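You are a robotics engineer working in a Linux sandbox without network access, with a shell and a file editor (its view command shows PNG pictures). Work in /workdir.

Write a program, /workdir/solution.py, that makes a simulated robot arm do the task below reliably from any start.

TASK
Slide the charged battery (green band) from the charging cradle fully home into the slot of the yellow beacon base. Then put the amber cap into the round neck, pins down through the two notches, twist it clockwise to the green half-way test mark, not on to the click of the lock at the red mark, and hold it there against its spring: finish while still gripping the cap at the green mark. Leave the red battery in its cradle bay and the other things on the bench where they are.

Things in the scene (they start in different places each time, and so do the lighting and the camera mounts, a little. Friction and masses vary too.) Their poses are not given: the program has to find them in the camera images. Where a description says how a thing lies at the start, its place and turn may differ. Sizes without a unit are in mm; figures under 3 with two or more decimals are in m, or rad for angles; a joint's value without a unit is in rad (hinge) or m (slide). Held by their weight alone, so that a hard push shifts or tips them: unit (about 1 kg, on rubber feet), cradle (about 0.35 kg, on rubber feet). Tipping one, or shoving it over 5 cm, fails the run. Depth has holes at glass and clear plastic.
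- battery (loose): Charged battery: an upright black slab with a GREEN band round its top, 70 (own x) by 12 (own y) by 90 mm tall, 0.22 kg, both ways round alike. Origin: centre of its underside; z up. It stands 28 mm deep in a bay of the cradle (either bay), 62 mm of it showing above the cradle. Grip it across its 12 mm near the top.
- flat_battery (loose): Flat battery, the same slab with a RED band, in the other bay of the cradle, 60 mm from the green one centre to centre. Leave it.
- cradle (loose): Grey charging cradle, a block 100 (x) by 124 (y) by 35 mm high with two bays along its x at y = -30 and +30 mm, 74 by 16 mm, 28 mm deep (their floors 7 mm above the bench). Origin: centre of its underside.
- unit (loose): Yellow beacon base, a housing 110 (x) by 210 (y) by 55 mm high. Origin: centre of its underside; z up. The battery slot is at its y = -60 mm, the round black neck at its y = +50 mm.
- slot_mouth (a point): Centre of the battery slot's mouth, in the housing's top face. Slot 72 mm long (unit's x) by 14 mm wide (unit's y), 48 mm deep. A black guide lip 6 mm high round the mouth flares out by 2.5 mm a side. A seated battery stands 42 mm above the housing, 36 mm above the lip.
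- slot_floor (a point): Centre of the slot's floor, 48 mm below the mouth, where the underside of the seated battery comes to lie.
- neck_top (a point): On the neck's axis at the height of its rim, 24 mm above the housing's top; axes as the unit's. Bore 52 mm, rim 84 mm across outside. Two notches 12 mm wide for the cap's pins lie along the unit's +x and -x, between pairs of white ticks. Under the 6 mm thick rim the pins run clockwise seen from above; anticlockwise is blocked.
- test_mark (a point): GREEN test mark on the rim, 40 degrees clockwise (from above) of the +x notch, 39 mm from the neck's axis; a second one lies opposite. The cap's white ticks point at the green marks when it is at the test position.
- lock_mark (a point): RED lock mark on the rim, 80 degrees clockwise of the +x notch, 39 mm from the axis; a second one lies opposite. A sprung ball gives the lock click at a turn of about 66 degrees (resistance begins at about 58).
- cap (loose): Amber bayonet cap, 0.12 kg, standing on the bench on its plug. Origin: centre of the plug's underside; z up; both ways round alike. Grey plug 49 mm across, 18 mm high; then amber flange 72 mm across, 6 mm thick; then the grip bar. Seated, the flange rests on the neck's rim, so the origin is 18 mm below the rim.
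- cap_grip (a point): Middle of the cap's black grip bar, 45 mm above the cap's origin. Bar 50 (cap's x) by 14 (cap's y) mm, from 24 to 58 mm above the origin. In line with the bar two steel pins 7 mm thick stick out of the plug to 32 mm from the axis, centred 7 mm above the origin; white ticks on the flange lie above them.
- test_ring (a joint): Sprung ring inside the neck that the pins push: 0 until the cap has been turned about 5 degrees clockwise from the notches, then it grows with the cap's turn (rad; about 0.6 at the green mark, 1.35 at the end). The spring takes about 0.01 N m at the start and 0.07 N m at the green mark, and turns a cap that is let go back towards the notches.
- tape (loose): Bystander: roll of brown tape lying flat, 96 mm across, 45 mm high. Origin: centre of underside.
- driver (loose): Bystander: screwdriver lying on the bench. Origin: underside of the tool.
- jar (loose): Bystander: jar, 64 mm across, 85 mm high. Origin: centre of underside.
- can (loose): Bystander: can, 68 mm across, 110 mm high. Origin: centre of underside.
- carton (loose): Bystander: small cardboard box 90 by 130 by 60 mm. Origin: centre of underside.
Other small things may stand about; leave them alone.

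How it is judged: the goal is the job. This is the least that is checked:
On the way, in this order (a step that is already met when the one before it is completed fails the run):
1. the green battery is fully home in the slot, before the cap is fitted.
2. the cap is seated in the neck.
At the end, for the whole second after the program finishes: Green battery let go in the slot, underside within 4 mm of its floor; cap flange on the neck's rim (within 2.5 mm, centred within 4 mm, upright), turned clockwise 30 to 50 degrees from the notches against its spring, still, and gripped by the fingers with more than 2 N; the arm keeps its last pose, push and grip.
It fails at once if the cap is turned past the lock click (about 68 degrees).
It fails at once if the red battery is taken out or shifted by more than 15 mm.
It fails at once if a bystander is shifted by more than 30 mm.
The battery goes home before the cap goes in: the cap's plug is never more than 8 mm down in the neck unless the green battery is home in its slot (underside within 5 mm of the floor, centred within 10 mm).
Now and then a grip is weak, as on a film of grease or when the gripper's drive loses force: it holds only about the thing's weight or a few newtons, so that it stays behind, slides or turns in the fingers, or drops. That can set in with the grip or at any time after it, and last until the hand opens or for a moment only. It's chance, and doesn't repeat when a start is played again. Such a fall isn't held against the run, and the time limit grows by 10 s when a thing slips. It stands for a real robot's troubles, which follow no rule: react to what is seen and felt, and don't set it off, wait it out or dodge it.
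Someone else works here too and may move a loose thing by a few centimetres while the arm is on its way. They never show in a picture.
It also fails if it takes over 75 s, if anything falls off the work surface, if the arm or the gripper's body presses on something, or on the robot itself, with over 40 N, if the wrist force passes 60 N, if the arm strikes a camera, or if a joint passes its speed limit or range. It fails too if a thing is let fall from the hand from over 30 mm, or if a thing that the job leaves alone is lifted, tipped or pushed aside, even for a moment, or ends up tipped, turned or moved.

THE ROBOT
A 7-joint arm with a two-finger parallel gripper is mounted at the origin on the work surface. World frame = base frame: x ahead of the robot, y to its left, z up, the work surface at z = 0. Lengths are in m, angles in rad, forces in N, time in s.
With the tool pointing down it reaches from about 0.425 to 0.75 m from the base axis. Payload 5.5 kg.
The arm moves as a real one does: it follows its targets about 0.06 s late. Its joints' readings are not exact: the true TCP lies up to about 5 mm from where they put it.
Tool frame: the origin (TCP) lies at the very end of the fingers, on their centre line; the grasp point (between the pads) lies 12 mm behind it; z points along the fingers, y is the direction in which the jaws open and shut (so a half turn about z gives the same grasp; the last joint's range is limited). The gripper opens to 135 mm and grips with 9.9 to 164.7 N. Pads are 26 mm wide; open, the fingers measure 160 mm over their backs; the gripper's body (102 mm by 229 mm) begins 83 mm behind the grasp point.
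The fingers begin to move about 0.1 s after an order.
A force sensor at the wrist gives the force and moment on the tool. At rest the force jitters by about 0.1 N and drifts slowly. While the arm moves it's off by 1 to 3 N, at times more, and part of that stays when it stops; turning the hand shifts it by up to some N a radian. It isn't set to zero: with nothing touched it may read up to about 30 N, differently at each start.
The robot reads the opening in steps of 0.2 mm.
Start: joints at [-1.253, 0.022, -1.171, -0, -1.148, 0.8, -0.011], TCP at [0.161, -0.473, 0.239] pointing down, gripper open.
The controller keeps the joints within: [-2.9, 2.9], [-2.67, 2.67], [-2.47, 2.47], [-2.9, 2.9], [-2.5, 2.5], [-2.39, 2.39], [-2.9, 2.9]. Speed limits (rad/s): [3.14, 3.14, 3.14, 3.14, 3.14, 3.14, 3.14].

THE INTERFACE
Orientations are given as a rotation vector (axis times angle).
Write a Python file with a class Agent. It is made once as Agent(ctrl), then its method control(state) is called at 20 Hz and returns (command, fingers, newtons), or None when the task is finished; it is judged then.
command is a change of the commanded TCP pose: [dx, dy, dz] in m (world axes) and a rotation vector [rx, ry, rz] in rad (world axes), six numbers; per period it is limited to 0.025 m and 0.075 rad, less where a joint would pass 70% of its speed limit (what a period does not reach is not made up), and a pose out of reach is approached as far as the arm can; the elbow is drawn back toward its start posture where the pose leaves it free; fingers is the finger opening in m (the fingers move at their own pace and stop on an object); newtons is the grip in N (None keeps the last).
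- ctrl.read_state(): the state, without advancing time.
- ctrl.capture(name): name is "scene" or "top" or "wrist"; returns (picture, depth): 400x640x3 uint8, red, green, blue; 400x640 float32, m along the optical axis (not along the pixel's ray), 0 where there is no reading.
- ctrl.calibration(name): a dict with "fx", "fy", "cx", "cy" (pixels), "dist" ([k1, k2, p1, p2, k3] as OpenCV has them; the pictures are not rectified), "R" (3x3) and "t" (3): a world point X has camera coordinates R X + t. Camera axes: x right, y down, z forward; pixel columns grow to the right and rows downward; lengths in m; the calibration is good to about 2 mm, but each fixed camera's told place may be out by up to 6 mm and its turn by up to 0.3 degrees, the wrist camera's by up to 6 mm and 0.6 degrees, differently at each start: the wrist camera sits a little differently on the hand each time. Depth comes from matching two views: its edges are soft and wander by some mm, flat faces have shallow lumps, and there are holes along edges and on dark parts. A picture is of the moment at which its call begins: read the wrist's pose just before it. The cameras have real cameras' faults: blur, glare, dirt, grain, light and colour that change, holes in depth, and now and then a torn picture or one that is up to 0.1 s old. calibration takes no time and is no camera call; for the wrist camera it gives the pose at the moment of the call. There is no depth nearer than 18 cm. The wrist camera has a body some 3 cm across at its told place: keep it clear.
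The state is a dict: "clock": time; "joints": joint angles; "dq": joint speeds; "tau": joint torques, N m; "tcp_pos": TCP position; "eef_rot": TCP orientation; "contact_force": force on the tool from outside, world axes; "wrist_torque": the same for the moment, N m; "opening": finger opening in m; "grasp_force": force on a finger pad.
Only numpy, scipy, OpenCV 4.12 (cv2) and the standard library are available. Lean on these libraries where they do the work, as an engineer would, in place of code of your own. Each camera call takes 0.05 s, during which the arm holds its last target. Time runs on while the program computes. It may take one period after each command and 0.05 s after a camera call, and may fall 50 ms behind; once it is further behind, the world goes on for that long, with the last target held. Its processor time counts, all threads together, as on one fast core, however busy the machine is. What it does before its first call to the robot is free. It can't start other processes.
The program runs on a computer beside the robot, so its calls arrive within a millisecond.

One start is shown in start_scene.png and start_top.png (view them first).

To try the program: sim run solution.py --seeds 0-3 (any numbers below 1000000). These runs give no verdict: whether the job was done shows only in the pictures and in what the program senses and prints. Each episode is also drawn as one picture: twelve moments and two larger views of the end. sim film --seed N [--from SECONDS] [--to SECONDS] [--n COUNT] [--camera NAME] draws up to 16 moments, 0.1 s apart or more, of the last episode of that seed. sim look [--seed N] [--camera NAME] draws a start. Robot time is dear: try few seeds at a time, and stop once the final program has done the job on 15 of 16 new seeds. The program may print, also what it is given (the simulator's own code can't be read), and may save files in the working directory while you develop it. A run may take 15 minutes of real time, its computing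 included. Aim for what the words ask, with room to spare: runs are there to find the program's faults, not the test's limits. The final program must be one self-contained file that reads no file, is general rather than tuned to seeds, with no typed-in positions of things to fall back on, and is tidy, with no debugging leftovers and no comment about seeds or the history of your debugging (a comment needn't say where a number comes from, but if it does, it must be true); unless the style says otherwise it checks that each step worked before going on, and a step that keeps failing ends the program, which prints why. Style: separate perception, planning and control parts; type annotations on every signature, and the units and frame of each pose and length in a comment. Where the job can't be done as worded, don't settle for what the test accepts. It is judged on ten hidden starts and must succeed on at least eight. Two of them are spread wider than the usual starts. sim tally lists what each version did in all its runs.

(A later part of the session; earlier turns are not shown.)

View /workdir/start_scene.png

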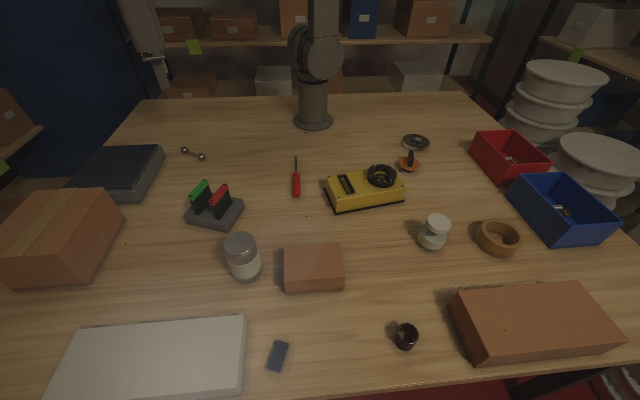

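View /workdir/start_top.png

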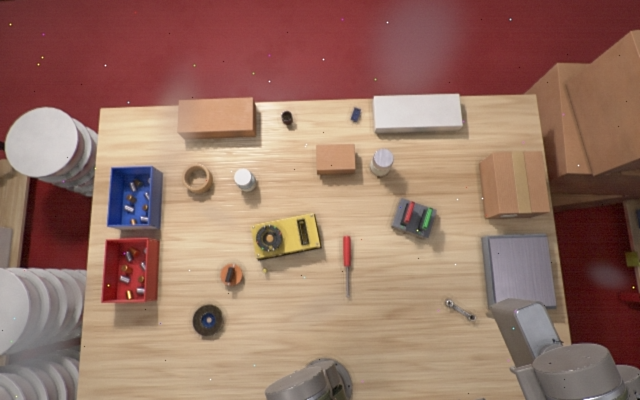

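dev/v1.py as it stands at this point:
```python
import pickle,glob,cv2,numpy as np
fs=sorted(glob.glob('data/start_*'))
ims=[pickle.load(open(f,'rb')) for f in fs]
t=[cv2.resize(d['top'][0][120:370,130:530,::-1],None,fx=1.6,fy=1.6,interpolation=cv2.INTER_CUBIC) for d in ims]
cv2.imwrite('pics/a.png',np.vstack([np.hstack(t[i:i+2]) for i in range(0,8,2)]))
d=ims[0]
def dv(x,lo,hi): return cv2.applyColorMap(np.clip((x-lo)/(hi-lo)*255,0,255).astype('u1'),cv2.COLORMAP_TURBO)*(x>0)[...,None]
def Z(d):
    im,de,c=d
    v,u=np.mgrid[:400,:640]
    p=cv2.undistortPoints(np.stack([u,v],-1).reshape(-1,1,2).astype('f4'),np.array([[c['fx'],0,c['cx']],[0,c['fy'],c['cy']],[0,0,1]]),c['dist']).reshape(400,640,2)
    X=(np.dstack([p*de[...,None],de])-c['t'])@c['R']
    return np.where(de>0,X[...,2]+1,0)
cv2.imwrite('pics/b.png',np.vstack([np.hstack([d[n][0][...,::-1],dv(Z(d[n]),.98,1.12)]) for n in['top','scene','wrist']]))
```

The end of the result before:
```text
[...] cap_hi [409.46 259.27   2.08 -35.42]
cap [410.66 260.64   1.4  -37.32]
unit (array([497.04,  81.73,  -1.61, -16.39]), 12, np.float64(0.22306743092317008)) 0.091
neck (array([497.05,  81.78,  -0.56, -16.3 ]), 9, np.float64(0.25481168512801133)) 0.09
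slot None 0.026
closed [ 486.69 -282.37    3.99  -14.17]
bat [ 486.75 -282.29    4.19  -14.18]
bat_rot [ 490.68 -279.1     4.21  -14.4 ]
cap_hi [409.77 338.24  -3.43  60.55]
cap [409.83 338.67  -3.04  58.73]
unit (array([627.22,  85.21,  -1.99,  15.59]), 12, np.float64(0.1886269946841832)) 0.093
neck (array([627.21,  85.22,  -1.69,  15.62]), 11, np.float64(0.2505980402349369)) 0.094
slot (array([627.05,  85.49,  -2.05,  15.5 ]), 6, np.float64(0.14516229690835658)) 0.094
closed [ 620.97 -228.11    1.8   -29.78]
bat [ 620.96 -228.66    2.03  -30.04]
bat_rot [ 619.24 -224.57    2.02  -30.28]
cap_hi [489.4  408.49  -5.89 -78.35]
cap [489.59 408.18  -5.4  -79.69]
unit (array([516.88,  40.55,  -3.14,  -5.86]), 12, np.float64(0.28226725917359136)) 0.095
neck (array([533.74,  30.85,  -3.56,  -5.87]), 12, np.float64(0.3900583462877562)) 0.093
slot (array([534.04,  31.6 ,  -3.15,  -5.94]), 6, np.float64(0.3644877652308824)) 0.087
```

```bash
cd /workdir; cat > dev/p3_v0.py <<'E'
PERIOD = 0.05
TOOL_DOWN = make_pose(rotvec=(0.0, np.pi, 0.0))
def tool_over(thing, offset):
    az=np.arctan2(thing[1,3],thing[0,3]); p=transform(thing,np.array(offset,float))
    return upright(p, az+wrap(yaw_of(thing)-az,np.pi))@TOOL_DOWN
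def at_z(p,z): return shifted(p,(0,0,z-p[2,3]))
class Arm:
    def __init__(s,ctrl):
        s.ctrl=ctrl; s.state=ctrl.read_state(); s.ref=s.pose; s.last=np.zeros(6); s.fingers=.135; s.grip=40.; s.tare=np.zeros(3); s.cal=WristCalibration()
    @property
    def pose(s): return make_pose(s.state['tcp_pos'],s.state['eef_rot'])
    @property
    def force(s): return s.state['contact_force']-s.tare
    def step(s,target,trim=0.):
        move=between(s.ref,target); err=between(s.pose,s.ref)-1.3*s.last
        s.ref=target; s.last=move
        yield move+trim*np.clip(err,-.004,.004)
    def move(s,goal,v=.35,w=1.3):
        a=s.ref; d=between(a,goal)
        n=int(max(1.5*np.linalg.norm(d[:3])/v,1.5*np.linalg.norm(d[3:])/w,np.sqrt(6*np.linalg.norm(d[:3])/1.2))/PERIOD)+1
        for t in np.arange(1,n+1)/n: yield from s.step(displaced(a,d*t*t*(3-2*t)))
    def wait(s,t):
        for i in range(round(t/PERIOD)): yield from s.step(s.ref)
    def settle(s):
        yield from s.wait(.15)
        for i in range(20):
            e=between(s.pose,s.ref)
            if np.linalg.norm(e[:3])<.0004 and np.linalg.norm(e[3:])<.002: break
            yield from s.step(s.ref,.35)
        print('settle',i,np.round(e*1e3,2))
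        yield from s.wait(.1); s.tare=s.state['contact_force'].copy()
    def press(s,dist,v,limit):
        for i in range(int(dist/v/PERIOD)):
            yield from s.step(shifted(s.ref,(0,0,-v*PERIOD)),np.array([.3,.3,0,.3,.3,.3])*(np.linalg.norm(s.force[:2])<3))
            print('  ',round(s.state['clock'],2),np.round(s.pose[:3,3]*1e3,1),np.round(between(s.ref,s.pose)[:3]*1e3,1),np.round(s.force,1),s.state['opening'],round(s.state['grasp_force'],1))
            if s.force[2]>limit: break
    def view(s,name='wrist'):
        st=s.ctrl.read_state(); c=s.ctrl.calibration(name); im,de=s.ctrl.capture(name)
        cam=np.eye(4); cam[:3,:3]=c['R'].T; cam[:3,3]=-c['R'].T@c['t']
        if name=='wrist': cam=cam@s.cal.mount; de=de*s.cal.depth_scale
        return View(im.astype('f4'),de,np.array([[c['fx'],0,c['cx']],[0,c['fy'],c['cy']],[0,0,1]]),c['dist'],cam,make_pose(st['tcp_pos'],st['eef_rot']))
def sh(p): return None if p is None else np.round(np.r_[p[:3,3]*1e3,np.degrees(yaw_of(p))],2)
def job(a):
    o=Overview(a.view('top')); U,B,C=o.unit(),o.battery(),o.cap()
    a.fingers=.04
    base=tool_over(U,(0.01,0.01,.18)); S=[]
    for t in (-.7,0,.7):
        yield from a.move(displaced(base,np.r_[0,0,0,0,0,t])); yield from a.wait(.3)
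        s=find_unit(a.view(),U); S.append(s); U=s.pose; print(sh(U),len(s.places))
    a.cal,U=calibrate_wrist(S); print('cal',np.round(between(np.eye(4),a.cal.mount)*1e3,2),a.cal.depth_scale,sh(U),np.degrees(U[2,:2]))
    for s in S:
        s.view.camera=s.view.camera@a.cal.mount; print(sh(track_unit(s.view,U).pose))
    yield from a.move(at_z(tool_over(B,(0,0,0)),.15)); yield from a.wait(.3)
    B=find_battery(a.view()); print('bat',sh(B))
    yield from a.move(tool_over(B,(0,0,.125))); yield from a.wait(.3)
    B=find_battery(a.view()); print('bat',sh(B))
    yield from a.move(tool_over(B,(0,0,.063)),.1); yield from a.settle()
    a.fingers=0; a.grip=60
    for i in range(10):
        yield from a.wait(.05); print('  ',np.round(a.force,1),a.state['opening'],a.state['grasp_force'])
    held=np.linalg.inv(a.pose)@B; a.view()
    yield from a.move(at_z(a.ref,.19),.15); yield from a.wait(.3); a.view(); print('F',a.force)
    yield from a.move(tool_over(U,(0,-.02,.19))); yield from a.wait(.3)
    U=find_unit(a.view(),U).pose; print(sh(U))
    yield from a.move(tool_over(U,(0,-.06,.061+.063+.012))); yield from a.settle()
    s=find_unit(a.view(),U); U=s.pose; print(sh(U),len(s.places))
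    yield from a.move(tool_over(U,(0,-.06,.061+.063+.005))); yield from a.settle()
    yield from a.press(.065,.03,14); print('goal',sh(tool_over(U,(0,-.06,.070)))); a.view()
    a.fingers=.04; yield from a.wait(.4)
    yield from a.move(at_z(a.ref,.15)); yield from a.wait(.3)
    B=find_battery(a.view()); print('seated',sh(np.linalg.inv(U)@B))
    yield from a.move(at_z(tool_over(C,(0,0,0)),.16)); yield from a.wait(.3)
    C=find_cap(a.view(),np.eye(4)); print('cap',sh(C))
    yield from a.move(tool_over(C,(0,0,.1))); yield from a.wait(.3)
    C=find_cap(a.view(),C); print('cap',sh(C))
    yield from a.move(tool_over(C,(0,0,.032)),.1); yield from a.settle()
    a.fingers=0
    for i in range(10):
        yield from a.wait(.05); print('  ',np.round(a.force,1),a.state['opening'],a.state['grasp_force'])
    a.view()
    yield from a.move(at_z(a.ref,.16),.15); yield from a.wait(.3); a.view(); print('F',a.force)
    yield from a.move(tool_over(U,(0.05,.05,.16))); yield from a.wait(.3)
    s=find_unit(a.view(),U); U=s.pose; print(sh(U),len(s.places))
    yield from a.move(tool_over(U,(0,.05,.079+.032+.015))); yield from a.settle()
    s=track_unit(a.view(),U); print(s and (sh(s.pose),len(s.places)))
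    yield from a.move(tool_over(U,(0,.05,.079+.032+.004))); yield from a.settle()
    yield from a.press(.028,.015,8); print('goal',sh(tool_over(U,(0,.05,.061+.032)))); a.view()
    if a.pose[2,3]>U[2,3]+.096: return
    for i in range(28):
        yield from a.step(displaced(a.ref,np.r_[0,0,0,0,0,-TEST_TURN/28])); print('  ',sh(a.pose),np.round(a.force,1),np.round(a.state['wrist_torque'],3),a.state['opening'])
    yield from a.wait(.3); a.view()
class Agent:
    def __init__(s,ctrl): s.arm=Arm(ctrl); s.g=job(s.arm)
    def control(s,st):
        s.arm.state=st
        c=next(s.g,None)
        return None if c is None else (c,s.arm.fingers,s.arm.grip)
E
cat > dev/rec.py <<'E'

import pickle as _pk, time as _tm, traceback as _tb
_Agent=Agent
class _Ctrl:
    def __init__(s,c): s.c=c; s.shots=[]
    def read_state(s): return s.c.read_state()
    def calibration(s,n): return s.c.calibration(n)
    def capture(s,n):
        st=s.c.read_state(); cal=s.c.calibration(n); im,de=s.c.capture(n); s.shots.append((n,im,de,cal,st)); return im,de
class Agent:
    def __init__(s,ctrl): s.c=_Ctrl(ctrl); s.a=_Agent(s.c); s.log=[]; s.name='data/run_%d.pkl'%(_tm.time()*1000%1e9); print('REC',s.name)
    def save(s):
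        cal=getattr(getattr(s.a,'eyes',None),'calibration',None) or getattr(s.a.arm,'cal',None)
        _pk.dump((s.c.shots,s.log,cal.mount,cal.depth_scale),open(s.name,'wb'))
    def control(s,st):
        try: r=s.a.control(st)
        except Exception: print(_tb.format_exc()); r=None
        s.log.append((st,r))
        if r is None or len(s.log)%150==0: s.save()
        return r
E
cat dev/p1_head.py dev/p2_perc.py dev/p3_v0.py dev/rec.py > dev/run0.py; sim run dev/run0.py --seeds 0-1 > dev/o.txt; cat dev/o.txt | cut -c1-170
```

```text
seed 0: ran (35.63 s, 0.38 s of it while the program computed)
  peaks (forces smoothed over 0.04 s; joint_speed as a share of its limit): {'wrist_N': 45.65, 'joint_speed': 0.5}
  printed:
    REC data/run_223798774.pkl
    [ 4.9636e+02  7.9140e+01  1.4000e-01 -1.6410e+01] 11
    [ 4.9706e+02  8.0270e+01 -2.9000e-01 -1.6350e+01] 12
    [496.92  81.8   -0.95 -16.37] 10
    cal [-1.19 -1.59 -0.46  1.69  2.22  0.95] 1.008189867088054 [494.23  80.28  -0.79 -16.46] [-0.51738408 -0.47664488]
    [494.21  80.3   -0.74 -16.48]
    [494.19  80.29  -0.67 -16.45]
    [494.27  80.3   -0.85 -16.42]
    bat [ 459.07 -222.25    6.15   25.92]
    bat [ 459.   -222.19    6.07   25.81]
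    settle 9 [-0.31 -0.12  0.16  0.37  0.03 -0.72]
       [-0.1  0.   0.2] 0.039975 0.0
       [ 0.1 -0.1 -0.1] 0.039975 0.0
       [ 0.1  0.  -0.1] 0.035685 0.0
       [-0.1 -0.   0.1] 0.027495 0.0
       [ 0.1 -0.1  0.1] 0.018135 0.0
       [ 1.5 -0.7 -0.1] 0.0117 59.86281394958496
       [-0.1  0.1 -1.3] 0.0117 59.851341247558594
       [-0.1  0.2 -1.8] 0.0117 59.85273599624634
       [ 0.1 -0.1 -1.9] 0.0117 59.855414628982544
       [ 0.2  0.1 -2.1] 0.0117 59.85557198524475
    F [ 0.04444513 -0.06721476 -2.39527018]
    [494.05  80.57  -1.15 -16.49]
    settle 19 [-0.22 -1.16  0.02 -0.59  1.   -2.53]
    [494.17  81.16  -1.47 -16.45] 6
    settle 19 [ 0.26  0.06 -0.9   1.4   1.72 -2.05]
       17.33 [477.5  23.  129. ] [-1.1 -1.3  2.4] [-0.3 -0.1 -0.2] 0.0117 59.9
       17.38 [477.5  23.  129. ] [-1.1 -1.3  3.9] [ 0.1 -0.2 -0.1] 0.0117 59.9
       17.43 [477.5  23.  129. ] [-1.1 -1.3  5.4] [ 0.2 -0.2 -0.2] 0.0117 59.9
       17.48 [477.5  23.  128.9] [-1.1 -1.3  6.9] [ 0.2 -0.1  0.4] 0.0117 59.9
       17.53 [476.9  23.  128.2] [-1.7 -1.3  7.6] [ 0.5  0.2 -0.1] 0.0117 59.9
       17.58 [476.3  22.9 126.3] [-2.3 -1.4  7.3] [-0.9  0.2  0. ] 0.0117 59.9
       17.63 [476.9  22.6 124.1] [-1.7 -1.7  6.6] [-0.3  0.5 -0.5] 0.0117 59.9
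       17.68 [478.4  22.3 121.9] [-0.2 -2.   5.9] [-0.3 -0.4 -0.1] 0.0117 59.9
       17.73 [479.1  23.  119.8] [ 0.4 -1.3  5.3] [-3.5  0.5  3.1] 0.0117 59.9
       17.78 [478.5  24.1 117.7] [-0.1 -0.2  4.6] [-3.8  0.7  2.5] 0.0117 59.9
       17.83 [478.3  24.8 116. ] [-0.3  0.5  4.4] [-8.3 -2.1 31.6] 0.0117 59.9
    goal [477.96  23.99  69.02 163.55]
    seated [ 3.800e-01 -5.926e+01  7.210e+00 -2.000e-02]
    cap [408.61 259.53  -0.93 -35.96]
    cap [409.11 259.94  -1.2  -36.75]
    settle 19 [ 1.9   1.32  0.57  3.22 -4.35 -1.54]
       [ 0.2 -0.5 -0.2] 0.039975 0.0
       [ 0.1  0.1 -0.2] 0.039975 0.0
       [ 0.1  0.2 -0.1] 0.035685 0.0
       [ 0.   0.1 -0.1] 0.027495 0.0
       [ 0.1  0.  -0. ] 0.018135 0.0
       [0.5 0.  1.9] 0.013845 59.999881982803345
       [ 0.2 -0.5  2. ] 0.013845 60.00131964683533
       [-1.4 -1.  -2. ] 0.013845 59.999109506607056
       [ 0.  -0.1 -1.2] 0.013845 59.99820649623871
       [ 0.1 -0.  -1.5] 0.013845 59.99703526496887
    F [-0.04489555 -0.00276107 -1.49901319]
    [ 4.9407e+02  8.0320e+01 -1.7000e-01 -1.6620e+01] 11
    settle 19 [-0.87 -1.2   0.08 -3.37  0.11 -0.06]
    (array([ 4.9417e+02,  8.0670e+01, -4.0000e-02, -1.6540e+01]), 7)
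    settle 19 [-0.5  -1.47 -1.13 -1.39  3.62 -2.36]
       30.98 [509.3 131.1 115.2] [-0.3  2.3  1.6] [0.7 0.3 0.7] 0.013845 60.0
       31.03 [508.8 130.5 114.4] [-0.9  1.7  1.5] [-0.2 -0.1 -0.3] 0.013845 60.0
       31.08 [508.3 130.  113.5] [-1.4  1.1  1.4] [-0.1 -0.2 -0.3] 0.013845 60.0
       31.13 [508.1 129.7 112.8] [-1.5  0.9  1.4] [ 0.  -0.2 -0.3] 0.013845 60.0
       31.18 [508.  129.6 112.3] [-1.7  0.8  1.7] [ 0.1  0.1 -0.3] 0.013845 60.0
       31.23 [507.9 129.6 112. ] [-1.7  0.7  2.1] [ 0.5  0.4 -0.2] 0.013845 60.0
       31.28 [507.8 129.6 111.8] [-1.8  0.7  2.6] [0.3 0.5 0.5] 0.013845 60.0
       31.33 [507.2 129.4 111. ] [-2.4  0.6  2.6] [0.4 0.9 0.4] 0.013845 60.0
       31.38 [506.4 128.5 109.7] [-3.3 -0.4  2.1] [-1.2  0.3 -0.2] 0.013845 60.0
       31.43 [507.2 127.6 108.6] [-2.4 -1.3  1.7] [-0.5  1.4  0.5] 0.013845 60.0
       31.48 [508.8 127.5 107.4] [-0.9 -1.3  1.3] [-4.4  5.7  2.1] 0.013845 60.0
       31.53 [509.3 127.7 106.3] [-0.3 -1.2  0.9] [-3.9  5.5  1.8] 0.013845 60.0
       31.58 [509.4 127.7 105.3] [-0.3 -1.2  0.7] [-4.3  5.2  1.4] 0.013845 60.0
       31.63 [509.3 127.7 104.5] [-0.3 -1.2  0.6] [-4.1  5.3  1.7] 0.013845 60.0
       31.68 [509.3 127.7 103.8] [-0.4 -1.2  0.6] [-4.   5.2  1.7] 0.013845 60.0
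       31.73 [509.2 127.6 103. ] [-0.4 -1.2  0.6] [-4.   5.4  2. ] 0.013845 60.0
       31.78 [509.2 127.6 102.3] [-0.4 -1.2  0.6] [-3.9  5.2  1.6] 0.013845 60.0
       31.83 [509.2 127.6 101.5] [-0.4 -1.2  0.6] [-4.   5.4  1.6] 0.013845 60.0
       31.88 [509.2 127.6 100.8] [-0.4 -1.2  0.6] [-4.2  5.3  1.6] 0.013845 60.0
       31.93 [509.2 127.6 100. ] [-0.4 -1.2  0.6] [-4.3  5.1  1.5] 0.013845 60.0
       31.98 [509.2 127.6  99.3] [-0.4 -1.2  0.6] [-4.2  5.3  1.7] 0.013845 60.0
       32.03 [509.2 127.6  98.5] [-0.4 -1.2  0.6] [-4.2  5.3  1.9] 0.013845 60.0
       32.08 [509.2 127.6  97.8] [-0.4 -1.2  0.6] [-4.2  5.3  1.7] 0.013845 60.0
       32.13 [509.2 127.6  97. ] [-0.4 -1.2  0.6] [-4.4  5.4  1.8] 0.013845 60.0
       32.18 [509.2 127.6  96.3] [-0.4 -1.2  0.6] [-4.2  5.3  1.9] 0.013845 60.0
       32.23 [509.2 127.6  95.5] [-0.4 -1.2  0.6] [-4.3  5.4  1.6] 0.013845 60.0
       32.28 [509.2 127.6  94.8] [-0.4 -1.2  0.6] [-4.1  5.4  1.6] 0.013845 60.0
       32.33 [509.2 127.6  94. ] [-0.4 -1.2  0.6] [-4.4  5.3  1.5] 0.013845 60.0
       32.38 [509.2 127.6  93.3] [-0.4 -1.2  0.6] [-4.3  5.3  1.7] 0.013845 60.0
       32.43 [509.2 127.6  92.5] [-0.4 -1.2  0.6] [-4.4  5.2  1.8] 0.013845 60.0
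       32.48 [509.2 127.6  91.8] [-0.4 -1.2  0.6] [-4.4  5.7  2.1] 0.013845 60.0
       32.53 [509.3 127.7  91.3] [-0.4 -1.2  0.9] [-7.2  4.6 16.1] 0.013845 60.0
    goal [509.39 128.73  92.41 163.38]
       [509.3  127.67  91.3  163.13] [-6.7  5.  20. ] [1.644 1.945 0.195] 0.013845
       [509.48 127.77  91.32 161.96] [-6.3  8.9 18.2] [2.48  1.823 0.199] 0.013845
       [509.65 127.85  91.34 160.57] [-6.2 11.4 16.1] [3.119 1.871 0.21 ] 0.013845
       [509.7  127.88  91.34 159.17] [-6.4 12.6 16. ] [3.452 1.882 0.21 ] 0.013845
       [509.77 127.87  91.34 157.74] [-5.1 11.1 14.3] [3.112 1.586 0.213] 0.013845
       [509.82 127.89  91.35 156.31] [-5.1 11.3 13.5] [3.207 1.661 0.203] 0.013845
       [509.84 127.91  91.35 154.89] [-5.5 12.1 13.5] [3.393 1.669 0.204] 0.013845
       [509.9  127.88  91.35 153.46] [-4.4 10.3 12.8] [2.875 1.4   0.191] 0.013845
       [509.93 127.9   91.36 152.03] [-4.8 11.1 12.5] [3.051 1.477 0.193] 0.013845
       [509.94 127.92  91.36 150.6 ] [-4.7 12.2 12.6] [3.237 1.495 0.194] 0.013845
       [509.98 127.9   91.36 149.17] [-3.5 10.6 11.4] [2.898 1.297 0.188] 0.013845
       [510.03 127.92  91.31 147.74] [-3.9 11.6 21.1] [3.04  1.45  0.255] 0.013845
       [510.12 127.97  91.28 146.34] [-5.1 12.6 24.4] [3.334 1.722 0.287] 0.013845
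       [510.18 128.    91.28 144.91] [-5.2 14.4 25.4] [3.62  1.76  0.303] 0.013845
       [510.22 128.03  91.27 143.49] [-5.7 14.5 26.7] [3.837 1.806 0.324] 0.013845
       [510.25 128.05  91.26 142.06] [-6.4 15.2 27.8] [3.991 1.862 0.34 ] 0.013845
       [510.28 128.06  91.26 140.64] [-6.3 15.7 29.4] [4.129 1.913 0.353] 0.013845
       [510.3  128.08  91.25 139.21] [-6.3 16.9 30.3] [4.251 1.967 0.375] 0.013845
       [510.32 128.09  91.25 137.79] [-6.8 16.5 31.6] [4.353 2.006 0.387] 0.013845
       [510.34 128.1   91.24 136.37] [-6.7 17.  32.6] [4.456 2.053 0.402] 0.013845
       [510.36 128.11  91.23 134.94] [-6.4 17.7 33.6] [4.549 2.09  0.411] 0.013845
       [510.39 128.13  91.23 133.52] [-6.7 17.9 35.1] [4.632 2.127 0.431] 0.013845
       [510.41 128.13  91.22 132.1 ] [-7.3 18.4 35.8] [4.713 2.175 0.45 ] 0.013845
       [510.44 128.15  91.22 130.67] [-7.  18.2 37.1] [4.785 2.203 0.461] 0.013845
       [510.45 128.15  91.21 129.25] [-6.8 18.7 38. ] [4.851 2.237 0.474] 0.013845
       [510.48 128.16  91.2  127.83] [-7.2 18.6 39.3] [4.912 2.265 0.486] 0.013845
       [510.5  128.17  91.19 126.4 ] [-7.4 19.1 40.4] [4.952 2.294 0.496] 0.013845
       [510.52 128.18  91.19 124.98] [-7.6 19.4 41.6] [4.996 2.316 0.505] 0.013845
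seed 1: ran (35.65 s, 0.35 s of it while the program computed)
  peaks (forces smoothed over 0.04 s; joint_speed as a share of its limit): {'wrist_N': 24.53, 'joint_speed': 0.41}
  printed:
    REC data/run_223798850.pkl
    [623.44  84.01  -1.88  15.64] 11
    [626.57  84.45  -1.86  15.6 ] 12
    [628.67  86.99  -2.07  15.55] 10
    cal [ 3.84 -0.91 -0.3   1.82  1.81 -0.14] 0.9957366353887013 [623.76  88.39  -2.09  15.64] [-0.49470492 -0.02068323]
    [623.75  88.4   -2.06  15.65]
    [623.76  88.38  -2.03  15.64]
    [623.76  88.42  -2.15  15.64]
    bat [ 486.78 -277.94    5.44  -14.13]
    bat [ 486.17 -277.6     5.11  -14.22]
    settle 4 [ 0.12  0.33 -0.07  0.24  0.57  1.04]
       [ 0.1 -0.2  0.1] 0.039975 0.0
       [ 0.  -0.1  0.1] 0.039975 0.0
       [ 0.1 -0.1  0.1] 0.035685 0.0
       [ 0.1 -0.1  0.2] 0.027495 0.0
       [ 0.  -0.1  0.2] 0.018135 0.0
       [0.2 0.6 0.2] 0.0117 59.98851299285889
       [-0.   0.2  0.6] 0.0117 59.985408782958984
       [0.2 0.1 0.2] 0.0117 59.986565709114075
       [-0.   0.1  0.2] 0.0117 59.98618483543396
       [0.  0.1 0.3] 0.0117 59.98640477657318
    F [-0.14720226  0.05235703 -2.08198805]
    [623.54  88.65  -2.07  15.65]
    settle 2 [-0.07  0.17  0.29 -0.04 -0.75  1.24]
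    [623.42  88.77  -2.02  15.65] 7
    settle 11 [ 0.13 -0.25 -0.2  -0.08  0.15 -0.25]
       16.85 [641.5  32.4 128.2] [0.8 1.  2.7] [-0.2  0.1  0.2] 0.0117 60.0
       16.9 [642.1  32.4 128.2] [1.4 1.  4.2] [-0.  -0.2 -0.1] 0.0117 60.0
       16.95 [642.7  32.4 128.2] [2.  1.1 5.7] [-0.4 -0.2  0.1] 0.0117 60.0
       17.0 [643.2  32.4 128. ] [2.5 1.1 7. ] [ 0.2 -0.1  1.5] 0.0117 60.0
       17.05 [642.9  32.4 126.7] [2.2 1.1 7.2] [ 0.2 -0.   0.5] 0.0117 60.0
       17.1 [642.1  32.4 124.8] [1.4 1.  6.8] [-0.2  0.2 -0.1] 0.0117 60.0
       17.15 [641.2  32.4 122.9] [0.5 1.  6.4] [ 0.1  0.4 -0.4] 0.0117 60.0
       17.2 [640.5  32.3 121.3] [-0.1  1.   6.3] [-0.3  0.1 -0.6] 0.0117 60.0
       17.25 [640.1  32.3 120.2] [-0.6  1.   6.7] [-0.3 -0.  -0.3] 0.0117 60.0
       17.3 [639.9  32.3 119.2] [-0.8  1.   7.2] [-0.2 -0.1 -0.1] 0.0117 60.0
       17.35 [639.8  32.3 118.2] [-0.9  1.   7.7] [-0.1 -0.2 -0.5] 0.0117 60.0
       17.4 [639.8  32.2 117.4] [-0.9  0.8  8.4] [-0.2 -0.1 -0.2] 0.0117 60.0
       17.45 [640.2  31.7 116.4] [-0.5  0.3  8.9] [-0.1  0.2  1.1] 0.0117 60.0
       17.5 [640.7  31.1 114.8] [ 0.  -0.2  8.8] [0.2 0.  0.2] 0.0117 60.0
       17.55 [640.8  30.7 112.6] [ 0.1 -0.6  8.1] [ 0.  1. -0.] 0.0117 60.0
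       17.6 [640.5  30.5 110.4] [-0.2 -0.9  7.4] [-0.6  1.6  0.7] 0.0117 60.0
       17.65 [640.2  30.4 108.2] [-0.5 -0.9  6.7] [-0.9  1.1  0.3] 0.0117 60.0
       17.7 [640.1  30.4 106.2] [-0.5 -0.9  6.2] [-0.1  1.9  0.2] 0.0117 60.0
       17.75 [640.2  30.4 104.3] [-0.5 -0.9  5.8] [-0.6  1.6  0.8] 0.0117 60.0
       17.8 [640.3  30.4 102.5] [-0.4 -0.9  5.5] [-0.7  1.6  0.5] 0.0117 60.0
       17.85 [640.4  30.4 100.7] [-0.3 -0.9  5.2] [-0.4  2.   0.8] 0.0117 60.0
       17.9 [640.5  30.4  99.1] [-0.2 -0.9  5.1] [-0.6  2.4  0.7] 0.0117 60.0
       17.95 [640.5  30.4  97.5] [-0.1 -0.9  5. ] [-0.9  2.6  0.6] 0.0117 60.0
       18.0 [640.6  30.5  96. ] [-0.  -0.9  5. ] [-1.   2.8  1. ] 0.0117 60.0
       18.05 [640.7  30.5  94.6] [ 0.  -0.9  5.1] [-1.2  3.3  1.4] 0.0117 60.0
       18.1 [640.7  30.5  93. ] [ 0.1 -0.9  5. ] [-0.6  3.3  1.2] 0.0117 60.0
       18.15 [640.7  30.5  91.3] [ 0.  -0.9  4.8] [-0.9  3.3  0.9] 0.0117 60.0
       18.2 [640.7  30.5  89.7] [-0.  -0.9  4.7] [-0.8  3.2  1.3] 0.0117 60.0
       18.25 [640.6  30.5  88.1] [-0.  -0.9  4.6] [-0.8  3.2  1.4] 0.0117 60.0
       18.3 [640.7  30.5  86.6] [-0.  -0.9  4.6] [-0.9  3.6  1. ] 0.0117 60.0
       18.35 [640.7  30.5  85.1] [-0.  -0.9  4.6] [-0.9  3.5  1.4] 0.0117 60.0
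       18.4 [640.7  30.5  83.6] [ 0.  -0.9  4.6] [-0.7  3.4  1.1] 0.0117 60.0
       18.45 [640.7  30.5  82.1] [ 0.  -0.9  4.6] [-1.5  3.9  1.3] 0.0117 60.0
       18.5 [640.7  30.5  80.6] [ 0.  -0.9  4.6] [-1.5  3.9  1.6] 0.0117 60.0
       18.55 [640.7  30.5  79.2] [ 0.  -0.8  4.7] [-1.3  2.7  1.3] 0.0117 60.0
       18.6 [640.8  30.7  77.6] [ 0.1 -0.6  4.6] [-0.9  0.7  0.4] 0.0117 60.0
       18.65 [640.8  30.9  76.1] [ 0.1 -0.5  4.6] [-0.7 -0.3  0.1] 0.0117 60.0
       18.7 [640.7  31.2  74.6] [ 0.  -0.2  4.6] [-0.6 -0.4  0.4] 0.0117 60.0
       18.75 [640.6  31.5  73.1] [-0.1  0.1  4.6] [-0.8 -0.4  0.7] 0.0117 60.0
       18.8 [640.6  31.6  71.6] [-0.1  0.3  4.6] [-0.7 -0.5  0.6] 0.0117 60.0
       18.85 [640.6  31.4  70.1] [-0.1  0.1  4.6] [-0.5  0.2  0.5] 0.0117 60.0
       18.9 [640.7  31.2  68.7] [-0.  -0.2  4.7] [-0.7 -0.6  0.6] 0.0117 60.0
       18.95 [640.7  31.2  67.3] [ 0.  -0.2  4.8] [-4.  -0.6 28.8] 0.0117 60.0
    goal [ 640.18   31.18   68.   -164.35]
    seated [  1.01 -60.04   6.91   0.23]
    cap [408.04 342.92  -2.01  60.77]
    cap [407.96 343.21  -1.97  59.34]
    settle 19 [-0.96  1.38  0.52  2.31  1.41  0.36]
       [ 0.1  0.1 -0. ] 0.039975 0.0
       [ 0.  -0.   0.1] 0.039975 0.0
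       [0.1 0.1 0.1] 0.035685 0.0
       [-0.  -0.   0.2] 0.027495 0.0
       [-0.3 -0.1 -0.1] 0.018135 0.0
       [-0.6 -0.8 -1.2] 0.013845 59.9384343624115
       [-0.2  0.  -0.7] 0.013845 59.93882596492767
       [-0.3  0.2 -0.6] 0.013845 59.93840038776398
       [-0.5  0.  -0.5] 0.013845 59.93858456611633
       [ 0.1  0.3 -0.7] 0.013845 59.93849515914917
    F [ 0.12787274 -0.15785548 -0.83169712]
    [624.11  88.06  -1.95  15.65] 12
    settle 19 [-1.68  1.87  0.35  3.23  1.68  0.42]
    (array([623.9 ,  88.41,  -1.63,  15.68]), 7)
    settle 19 [-1.41  2.04 -1.42  1.22  4.26  0.94]
       33.8 [613.9 133.9 115.3] [ 2.3 -2.6  3.1] [ 0.4 -0.1  0.5] 0.013845 59.9
       33.85 [613.6 134.1 115.3] [ 2.1 -2.4  3.8] [ 0.7 -0.4  1.3] 0.013845 59.9
       33.9 [612.9 134.6 114.8] [ 1.3 -1.9  4. ] [-0.  -0.3  0.3] 0.013845 59.9
       33.95 [612.5 135.2 114.1] [ 0.9 -1.3  4.1] [ 0.1 -0.3  0.1] 0.013845 59.9
       34.0 [612.2 135.6 113.3] [ 0.6 -0.9  4.1] [ 0.1 -0.4  0.1] 0.013845 59.9
       34.05 [612.  135.8 112.7] [ 0.4 -0.7  4.2] [-0.  -0.2 -0. ] 0.013845 59.9
       34.1 [611.9 135.8 112.3] [ 0.3 -0.7  4.5] [-0.  -0.2 -0.2] 0.013845 59.9
       34.15 [611.7 135.8 112. ] [ 0.2 -0.7  5. ] [ 0.7 -0.1  1. ] 0.013845 59.9
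       34.2 [610.7 136.1 111. ] [-0.8 -0.4  4.8] [-0.1 -0.7  0.3] 0.013845 59.9
       34.25 [609.2 137.  109.6] [-2.3  0.5  4.1] [ 0.  -0.3  0.6] 0.013845 59.9
       34.3 [607.9 137.8 108.2] [-3.7  1.3  3.4] [ 0.6 -3.8 13.3] 0.013845 59.9
    goal [ 611.39  136.46   91.03 -164.35]
seed 0 drawn, picture: /workdir/pics/film_14_0.png
seed 1 drawn, picture: /workdir/pics/film_14_1.png
2 run
```

```bash
cd /workdir; python3 -c "import matplotlib; print(matplotlib.__version__)"; cat > dev/shots.py <<'E'
import pickle,sys,cv2,numpy as np
sh,log,*_=pickle.load(open(sys.argv[1],'rb'))
idx=[int(i) for i in sys.argv[2].split(',')] if len(sys.argv)>2 else range(len(sh))
t=[]
for i in idx:
    im=sh[i][1][...,::-1].copy(); cv2.putText(im,'%d %.1f'%(i,sh[i][4]['clock']),(5,20),0,.6,(255,0,0),2); t.append(im)
c=2 if len(t)<=8 else 4
while len(t)%c: t.append(t[0]*0)
o=np.vstack([np.hstack(t[i:i+c]) for i in range(0,len(t),c)])
if c==4: o=cv2.resize(o,None,fx=.6,fy=.6,interpolation=cv2.INTER_AREA)
cv2.imwrite('pics/a.png',o)
E
python3 dev/shots.py data/run_223798774.pkl 6,7,9,10,14,15,17,19
cat > dev/v6.py <<'E'
import pickle,sys,numpy as np
np.set_printoptions(precision=2,suppress=True,linewidth=190)
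sh,log,*_=pickle.load(open(sys.argv[1],'rb'))
p=log[0][0]['tcp_pos'].copy(); q0=None
for st,r in log[:-1]:
    if float(sys.argv[2])<st['clock']<float(sys.argv[3]):
        if q0 is None: q0=st['joints']; t0=st['tau']
        print('%.2f'%st['clock'],p*1e3,(st['tcp_pos']-p)*1e3,(st['joints']-q0)*1e3,st['tau']-t0)
    p+=r[0][:3]
E
python3 dev/v6.py data/run_223798774.pkl 14.3 17.9
```

View /workdir/pics/a.png

```text
14.33 [479.92  32.22 148.85] [0.56 5.71 6.45] [0. 0. 0. 0. 0. 0. 0.] [0. 0. 0. 0. 0. 0. 0.]
14.38 [478.67  28.27 143.28] [0.19 5.17 5.64] [ -9.09  -4.56 -17.33   0.     0.   -12.29  -8.9 ] [ 0.51  0.05  1.04 -0.01  0.71  0.06  0.  ]
14.43 [477.67  25.11 138.85] [-0.33  4.34  4.41] [-17.21  -8.47 -32.58  -0.01  -0.01 -23.18 -16.91] [ 0.78 -1.47  1.88 -0.02  1.36 -0.02 -0.07]
14.48 [477.01  23.03 135.91] [-0.71  3.13  2.82] [-24.   -12.05 -45.21  -0.01  -0.01 -32.75 -23.8 ] [ 1.53 -1.24  3.3   0.04  2.05  0.37  0.11]
14.53 [476.77  22.27 134.84] [-1.05  1.59  0.94] [-28.76 -14.93 -53.95  -0.01  -0.01 -39.68 -28.31] [ 2.22 -0.95  4.39  0.14  2.57  0.63  0.18]
14.58 [476.77  22.27 134.84] [-1.23  0.46 -0.23] [-31.13 -16.89 -58.2   -0.01  -0.   -43.09 -30.34] [ 1.64 -0.    3.53  0.22  2.92  0.53  0.13]
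14.63 [476.77  22.27 134.84] [-1.11  0.1  -0.18] [-31.89 -18.24 -59.39  -0.     0.01 -44.18 -30.9 ] [0.37 1.58 1.31 0.22 3.3  0.32 0.04]
14.68 [476.77  22.27 134.84] [-0.89 -0.01  0.17] [-32.15 -19.29 -59.7    0.01   0.01 -44.68 -31.17] [0.08 2.32 0.45 0.37 3.62 0.26 0.05]
14.73 [477.7   22.8  134.96] [-1.46 -0.56  0.33] [-32.22 -19.93 -59.79   0.01   0.29 -45.03 -31.26] [ 1.9   3.22  1.57  0.77  3.71 -0.04  0.16]
14.78 [478.5   23.34 134.98] [-1.33 -1.07  0.43] [-32.22 -20.   -59.81   0.     1.57 -45.66 -31.26] [5.1  3.24 2.51 1.4  2.87 0.12 0.59]
14.83 [478.97  23.87 134.95] [-0.7  -1.56  0.55] [-32.22 -20.   -59.8    0.     2.8  -46.73 -31.26] [ 8.16 -1.41  0.14  2.04  2.39  0.18  1.06]
14.88 [479.06  24.38 134.9 ] [ 0.02 -2.04  0.68] [-32.22 -20.52 -60.27   0.     3.54 -48.09 -31.26] [11.72  0.73  0.14  2.66  2.21  0.23  1.69]
14.93 [478.87  24.89 134.81] [ 0.44 -2.33  0.78] [-32.22 -21.98 -61.66   0.4    3.68 -49.49 -30.8 ] [15.59  1.89  0.45  1.6   2.19  0.19  2.08]
14.98 [478.59  25.31 134.73] [ 0.64 -2.24  0.81] [-32.22 -23.38 -63.09   1.36   3.67 -50.45 -28.37] [20.16  2.55  0.78  0.44  1.71  0.25  1.76]
15.03 [478.35  25.56 134.66] [ 0.73 -2.23  0.81] [-32.22 -24.34 -64.15   1.86   3.67 -50.93 -27.2 ] [25.05  2.74  0.88  0.06  1.21  0.17  1.88]
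15.08 [478.15  25.72 134.61] [ 0.76 -2.11  0.78] [-31.66 -24.79 -64.73   1.87   3.67 -51.05 -26.6 ] [23.12  2.62  0.85 -0.52  0.85  0.19  1.85]
15.13 [478.02  25.78 134.6 ] [ 0.78 -1.68  0.73] [-30.62 -24.87 -64.94   1.88   3.67 -51.04 -26.48] [22.83  2.81  0.83 -1.5   0.39  0.39  1.87]
15.18 [477.92  25.67 134.6 ] [ 0.85 -1.05  0.71] [-29.54 -24.87 -64.97   1.87   3.68 -51.05 -26.48] [22.49  4.62  1.33 -2.68  0.09  0.68  1.75]
15.23 [477.84  25.37 134.61] [ 0.91 -0.35  0.7 ] [-28.7  -24.87 -64.97   1.88   3.68 -51.05 -26.48] [22.34  6.28  2.06 -3.94 -0.24  0.97  1.62]
15.28 [477.76  24.94 134.62] [0.97 0.31 0.69] [-28.22 -24.86 -64.97   1.88   3.67 -51.05 -26.48] [22.38  8.03  2.75 -5.35 -0.66  1.42  1.51]
15.33 [477.69  24.42 134.63] [1.04 0.89 0.68] [-28.09 -24.87 -64.97   1.88   3.67 -51.05 -26.47] [22.32  9.9   3.67 -6.91 -1.04  1.84  1.27]
15.38 [477.62  23.89 134.64] [1.11 1.42 0.67] [-28.09 -24.86 -64.97   1.88   3.67 -51.05 -26.48] [20.74 12.16  4.61 -8.67 -1.35  2.3   1.02]
15.43 [477.55  23.35 134.65] [1.18 1.96 0.66] [-28.09 -24.87 -64.97   1.88   3.68 -51.05 -26.47] [ 18.97  14.51   5.76 -10.56  -1.81   2.84   0.62]
15.48 [477.48  22.82 134.67] [1.25 2.49 0.65] [-28.09 -24.87 -64.97   1.87   3.68 -51.05 -26.48] [ 16.89  17.11   6.86 -12.58  -2.26   3.42   0.28]
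15.53 [477.41  22.28 134.68] [1.32 3.03 0.64] [-28.09 -24.87 -64.97   1.88   3.68 -51.04 -26.48] [ 14.51  20.04   8.26 -14.69  -2.64   4.12  -0.05]
15.58 [477.33  21.74 134.69] [1.4  3.56 0.63] [-28.09 -24.87 -64.97   1.87   3.68 -51.05 -27.43] [ 11.61  23.15   9.69 -17.05  -3.08   4.82   0.06]
15.63 [477.26  21.21 134.7 ] [1.48 3.73 0.63] [-28.09 -24.87 -64.97   1.19   3.67 -51.05 -28.52] [  8.34  26.49  11.35 -16.5   -3.44   5.56   0.06]
15.68 [477.19  20.8  134.7 ] [1.59 3.29 0.64] [-28.09 -24.86 -64.97  -0.41   3.68 -51.05 -28.8 ] [  4.66  30.15  13.09 -15.21  -3.96   6.39   0.01]
15.73 [477.19  20.8  134.7 ] [1.61 2.54 0.67] [-28.09 -24.87 -64.97  -1.81   3.67 -51.04 -28.99] [  3.29  32.62  14.28 -14.63  -4.26   7.12   0.03]
15.78 [477.19  20.8  134.7 ] [1.62 2.14 0.68] [-28.09 -24.87 -64.96  -2.57   3.67 -51.05 -29.15] [  1.9   34.87  15.29 -14.85  -4.67   7.78   0.02]
15.88 [477.2   20.88 133.56] [1.62 1.81 1.83] [-28.09 -24.87 -64.97  -3.03   3.68 -51.05 -29.43] [ -1.44  41.4   10.67 -15.34  -4.66   8.15   0.06]
15.93 [477.23  21.07 131.04] [1.59 1.53 4.33] [-28.09 -24.9  -65.06  -3.21   3.72 -51.07 -29.45] [ -1.93  47.19  -2.51 -15.31  -3.11   5.99   0.05]
15.98 [477.25  21.25 128.52] [0.43 1.18 5.61] [-28.09 -24.88 -67.53  -3.44   3.71 -51.06 -29.45] [ -2.25  53.61  -1.91 -15.12  -1.     2.69   0.13]
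16.03 [477.27  21.34 127.38] [-1.56  0.89  4.65] [-28.21 -24.86 -71.76  -3.57   3.66 -51.04 -29.45] [ -0.86  58.75   2.13 -15.4    0.94  -0.07   0.15]
16.08 [477.27  21.34 127.38] [-2.84  0.6   3.2 ] [-28.71 -24.85 -74.71  -3.58   3.61 -51.26 -29.45] [ -0.06  62.33   3.37 -15.56   2.09  -0.93   0.16]
16.13 [477.27  21.34 127.38] [-2.43  0.38  2.7 ] [-29.2  -24.86 -75.74  -3.58   3.67 -53.27 -29.45] [  0.03  65.93   1.32 -15.76   3.03   0.25   0.15]
16.18 [477.27  21.34 127.38] [-1.85  0.21  2.56] [-29.61 -24.87 -76.    -3.58   3.69 -54.93 -29.45] [  0.07  70.04   0.68 -15.93   3.88   0.43   0.15]
16.23 [478.38  22.31 126.71] [-2.31 -0.85  2.92] [-29.83 -24.17 -76.09  -3.58   4.54 -55.77 -29.45] [  0.32  66.26  -1.19 -14.44   3.63  -0.29   0.29]
16.28 [479.27  23.3  126.14] [-1.84 -1.8   2.74] [-29.84 -22.58 -76.35  -3.58   6.46 -57.44 -29.45] [  2.04  64.91  -0.24 -11.86   2.76   0.08   0.58]
16.33 [479.68  24.29 125.84] [-1.   -2.73  2.05] [-29.83 -21.29 -77.39  -3.57   8.39 -59.65 -29.45] [ 4.09 62.37  1.04 -9.09  2.16  0.36  1.01]
16.38 [479.65  25.25 125.89] [-0.31 -3.67  1.32] [-29.83 -20.87 -78.52  -3.58   9.42 -61.34 -29.45] [ 6.05 62.29  1.35 -5.75  2.11  0.38  1.58]
16.43 [479.4   26.21 126.17] [-0.   -4.63  0.68] [-29.83 -20.88 -79.26  -3.58   9.57 -62.1  -29.45] [ 8.23 56.37  1.14 -1.99  2.14  0.4   1.98]
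16.48 [479.12  27.16 126.58] [ 0.13 -5.58  0.09] [-29.83 -20.88 -79.62  -3.58   9.57 -62.17 -28.05] [10.67 49.89  1.19  2.36  1.41  0.28  1.83]
16.53 [478.9   28.12 127.05] [ 0.33 -6.07 -0.41] [-29.84 -20.88 -79.66  -2.7    9.58 -62.17 -26.69] [13.51 42.91  1.38  3.01  0.57  0.51  1.86]
16.58 [478.68  28.91 127.53] [ 0.5  -5.5  -0.94] [-29.84 -20.88 -79.67  -0.13   9.58 -62.17 -26.17] [16.32 34.81  2.13  1.47 -0.4   0.82  1.91]
16.63 [478.48  29.23 128.03] [ 0.65 -4.3  -1.47] [-29.83 -20.89 -79.67   2.69   9.57 -62.17 -25.99] [19.32 25.56  3.15 -0.05 -1.56  1.14  1.83]
16.68 [478.29  29.01 128.54] [ 0.79 -3.16 -2.02] [-29.83 -20.88 -79.67   4.43   9.57 -62.17 -25.99] [22.71 15.23  4.1  -0.74 -2.91  1.59  1.74]
16.73 [478.12  28.47 129.07] [ 0.96 -2.45 -2.54] [-29.76 -20.88 -79.67   4.69   9.57 -62.17 -26.  ] [24.2   3.8   5.37 -1.32 -4.37  2.13  1.66]
16.78 [477.96  27.87 129.59] [ 1.11 -1.53 -3.03] [-29.13 -21.   -79.71   4.72   9.56 -62.17 -25.99] [22.94 -2.56  6.7  -3.4  -6.03  2.71  1.47]
16.83 [477.8   27.16 130.1 ] [ 1.44 -0.44 -2.94] [-28.35 -22.21 -79.68   4.71   9.56 -62.16 -25.99] [22.63  0.97  8.3  -5.94 -7.8   3.23  1.26]
16.88 [477.58  26.32 130.4 ] [ 1.89  0.73 -2.47] [-27.69 -23.8  -79.67   4.71   9.56 -62.18 -25.99] [22.4   2.18  9.78 -8.94 -9.31  4.07  0.93]
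16.93 [477.28  25.36 130.43] [ 1.93  1.86 -1.91] [-27.31 -25.16 -79.66   4.72   8.69 -62.17 -25.99] [ 22.36   2.99  11.17 -12.41  -8.45   4.9    0.67]
16.98 [477.07  24.34 130.26] [ 1.63  2.89 -1.44] [-27.23 -25.98 -79.67   4.71   7.51 -62.17 -25.99] [ 22.07   3.47  12.78 -16.35  -7.88   5.78   0.3 ]
17.03 [477.03  23.32 129.98] [ 1.33  3.55 -1.12] [-27.23 -26.17 -79.67   4.05   6.81 -62.17 -25.99] [ 20.52   3.94  14.75 -17.39  -7.83   6.83  -0.15]
17.08 [477.12  22.42 129.69] [ 1.18  3.24 -0.8 ] [-27.23 -26.17 -79.66   1.8    6.6  -62.17 -27.22] [ 18.94   9.15  17.15 -16.06  -8.01   7.71   0.07]
17.13 [477.22  21.95 129.38] [ 1.12  2.3  -0.46] [-27.23 -26.17 -79.67  -0.85   6.59 -62.17 -28.14] [ 17.27  15.27  19.69 -14.62  -7.77   8.65   0.1 ]
17.18 [477.31  21.97 129.07] [ 1.07  1.33 -0.12] [-27.23 -26.17 -79.67  -2.61   6.6  -62.17 -28.42] [ 15.06  22.29  22.56 -13.76  -7.4    9.6    0.06]
17.23 [477.31  21.97 129.07] [ 1.08  1.09 -0.11] [-27.23 -26.17 -79.67  -3.07   6.59 -62.17 -28.56] [ 14.95  23.48  24.49 -14.74  -7.23  10.49   0.07]
17.28 [477.31  21.97 129.07] [ 0.77  1.08 -0.11] [-27.23 -26.17 -79.67  -3.06   6.59 -61.44 -28.72] [ 14.85  23.87  26.21 -15.28  -7.34   9.92   0.02]
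17.33 [477.47  22.35 127.57] [0.03 0.68 1.38] [-27.23 -26.17 -79.67  -3.06   6.58 -60.04 -28.83] [ 12.1   32.72  21.31 -14.38  -6.27   8.91   0.09]
17.38 [477.8   22.73 126.07] [-0.31  0.3   2.89] [-27.23 -26.17 -79.67  -3.06   6.59 -60.02 -28.83] [  8.86  43.63  13.75 -12.65  -4.24   7.81   0.23]
17.43 [478.13  23.12 124.57] [-0.64 -0.08  4.39] [-27.23 -26.17 -79.67  -3.06   6.6  -60.02 -28.82] [  5.83  54.57   5.72 -10.7   -1.69   6.09   0.34]
17.48 [478.47  23.5  123.07] [-0.97 -0.47  5.88] [-27.23 -26.18 -79.7   -3.06   6.61 -60.02 -28.83] [ 2.55 66.66 -1.29 -8.39  1.16  3.86  0.57]
17.53 [478.8   23.88 121.57] [-1.89 -0.88  6.6 ] [-27.23 -25.78 -80.9   -3.07   6.67 -60.02 -28.82] [-0.9  67.6  -1.7  -5.66  3.81  1.37  0.71]
17.58 [479.31  24.28 120.07] [-3.04 -1.37  6.25] [-27.4  -24.32 -83.43  -3.06   8.04 -60.07 -28.82] [-1.03 65.38  0.02 -2.62  3.34 -1.1   1.02]
17.63 [480.01  24.7  118.57] [-3.1  -2.13  5.55] [-28.15 -22.62 -86.55  -3.06  10.19 -62.97 -28.82] [-0.18 64.15  0.67  0.83  3.26 -0.46  1.33]
17.68 [480.52  25.22 117.07] [-2.15 -2.88  4.86] [-29.01 -21.15 -89.91  -2.83  12.6  -67.73 -28.82] [ 0.61 63.42  0.52  3.03  2.49  0.16  1.65]
17.73 [480.59  25.81 115.57] [-1.54 -2.82  4.22] [-29.72 -20.22 -93.53  -1.01  14.4  -71.61 -28.82] [ 0.   64.09  0.56  1.78  3.43 -1.06  1.93]
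17.78 [480.59  25.81 114.07] [-2.11 -1.69  3.59] [-30.13 -19.66 -97.31   1.51  15.05 -74.   -28.23] [-0.57 64.4   1.39 -0.19  4.72 -1.69  1.89]
17.83 [480.59  25.81 112.57] [-2.31 -1.03  3.39] [ -30.49  -19.17 -100.35    3.08   15.78  -76.28  -27.44] [ 0.45 69.85 -5.18 -0.25  5.36 -3.05  1.81]
Traceback (most recent call last):
  File "<string>", line 1, in <module>
    import matplotlib; print(matplotlib.__version__)
    ^^^^^^^^^^^^^^^^^
ModuleNotFoundError: No module named 'matplotlib'
```

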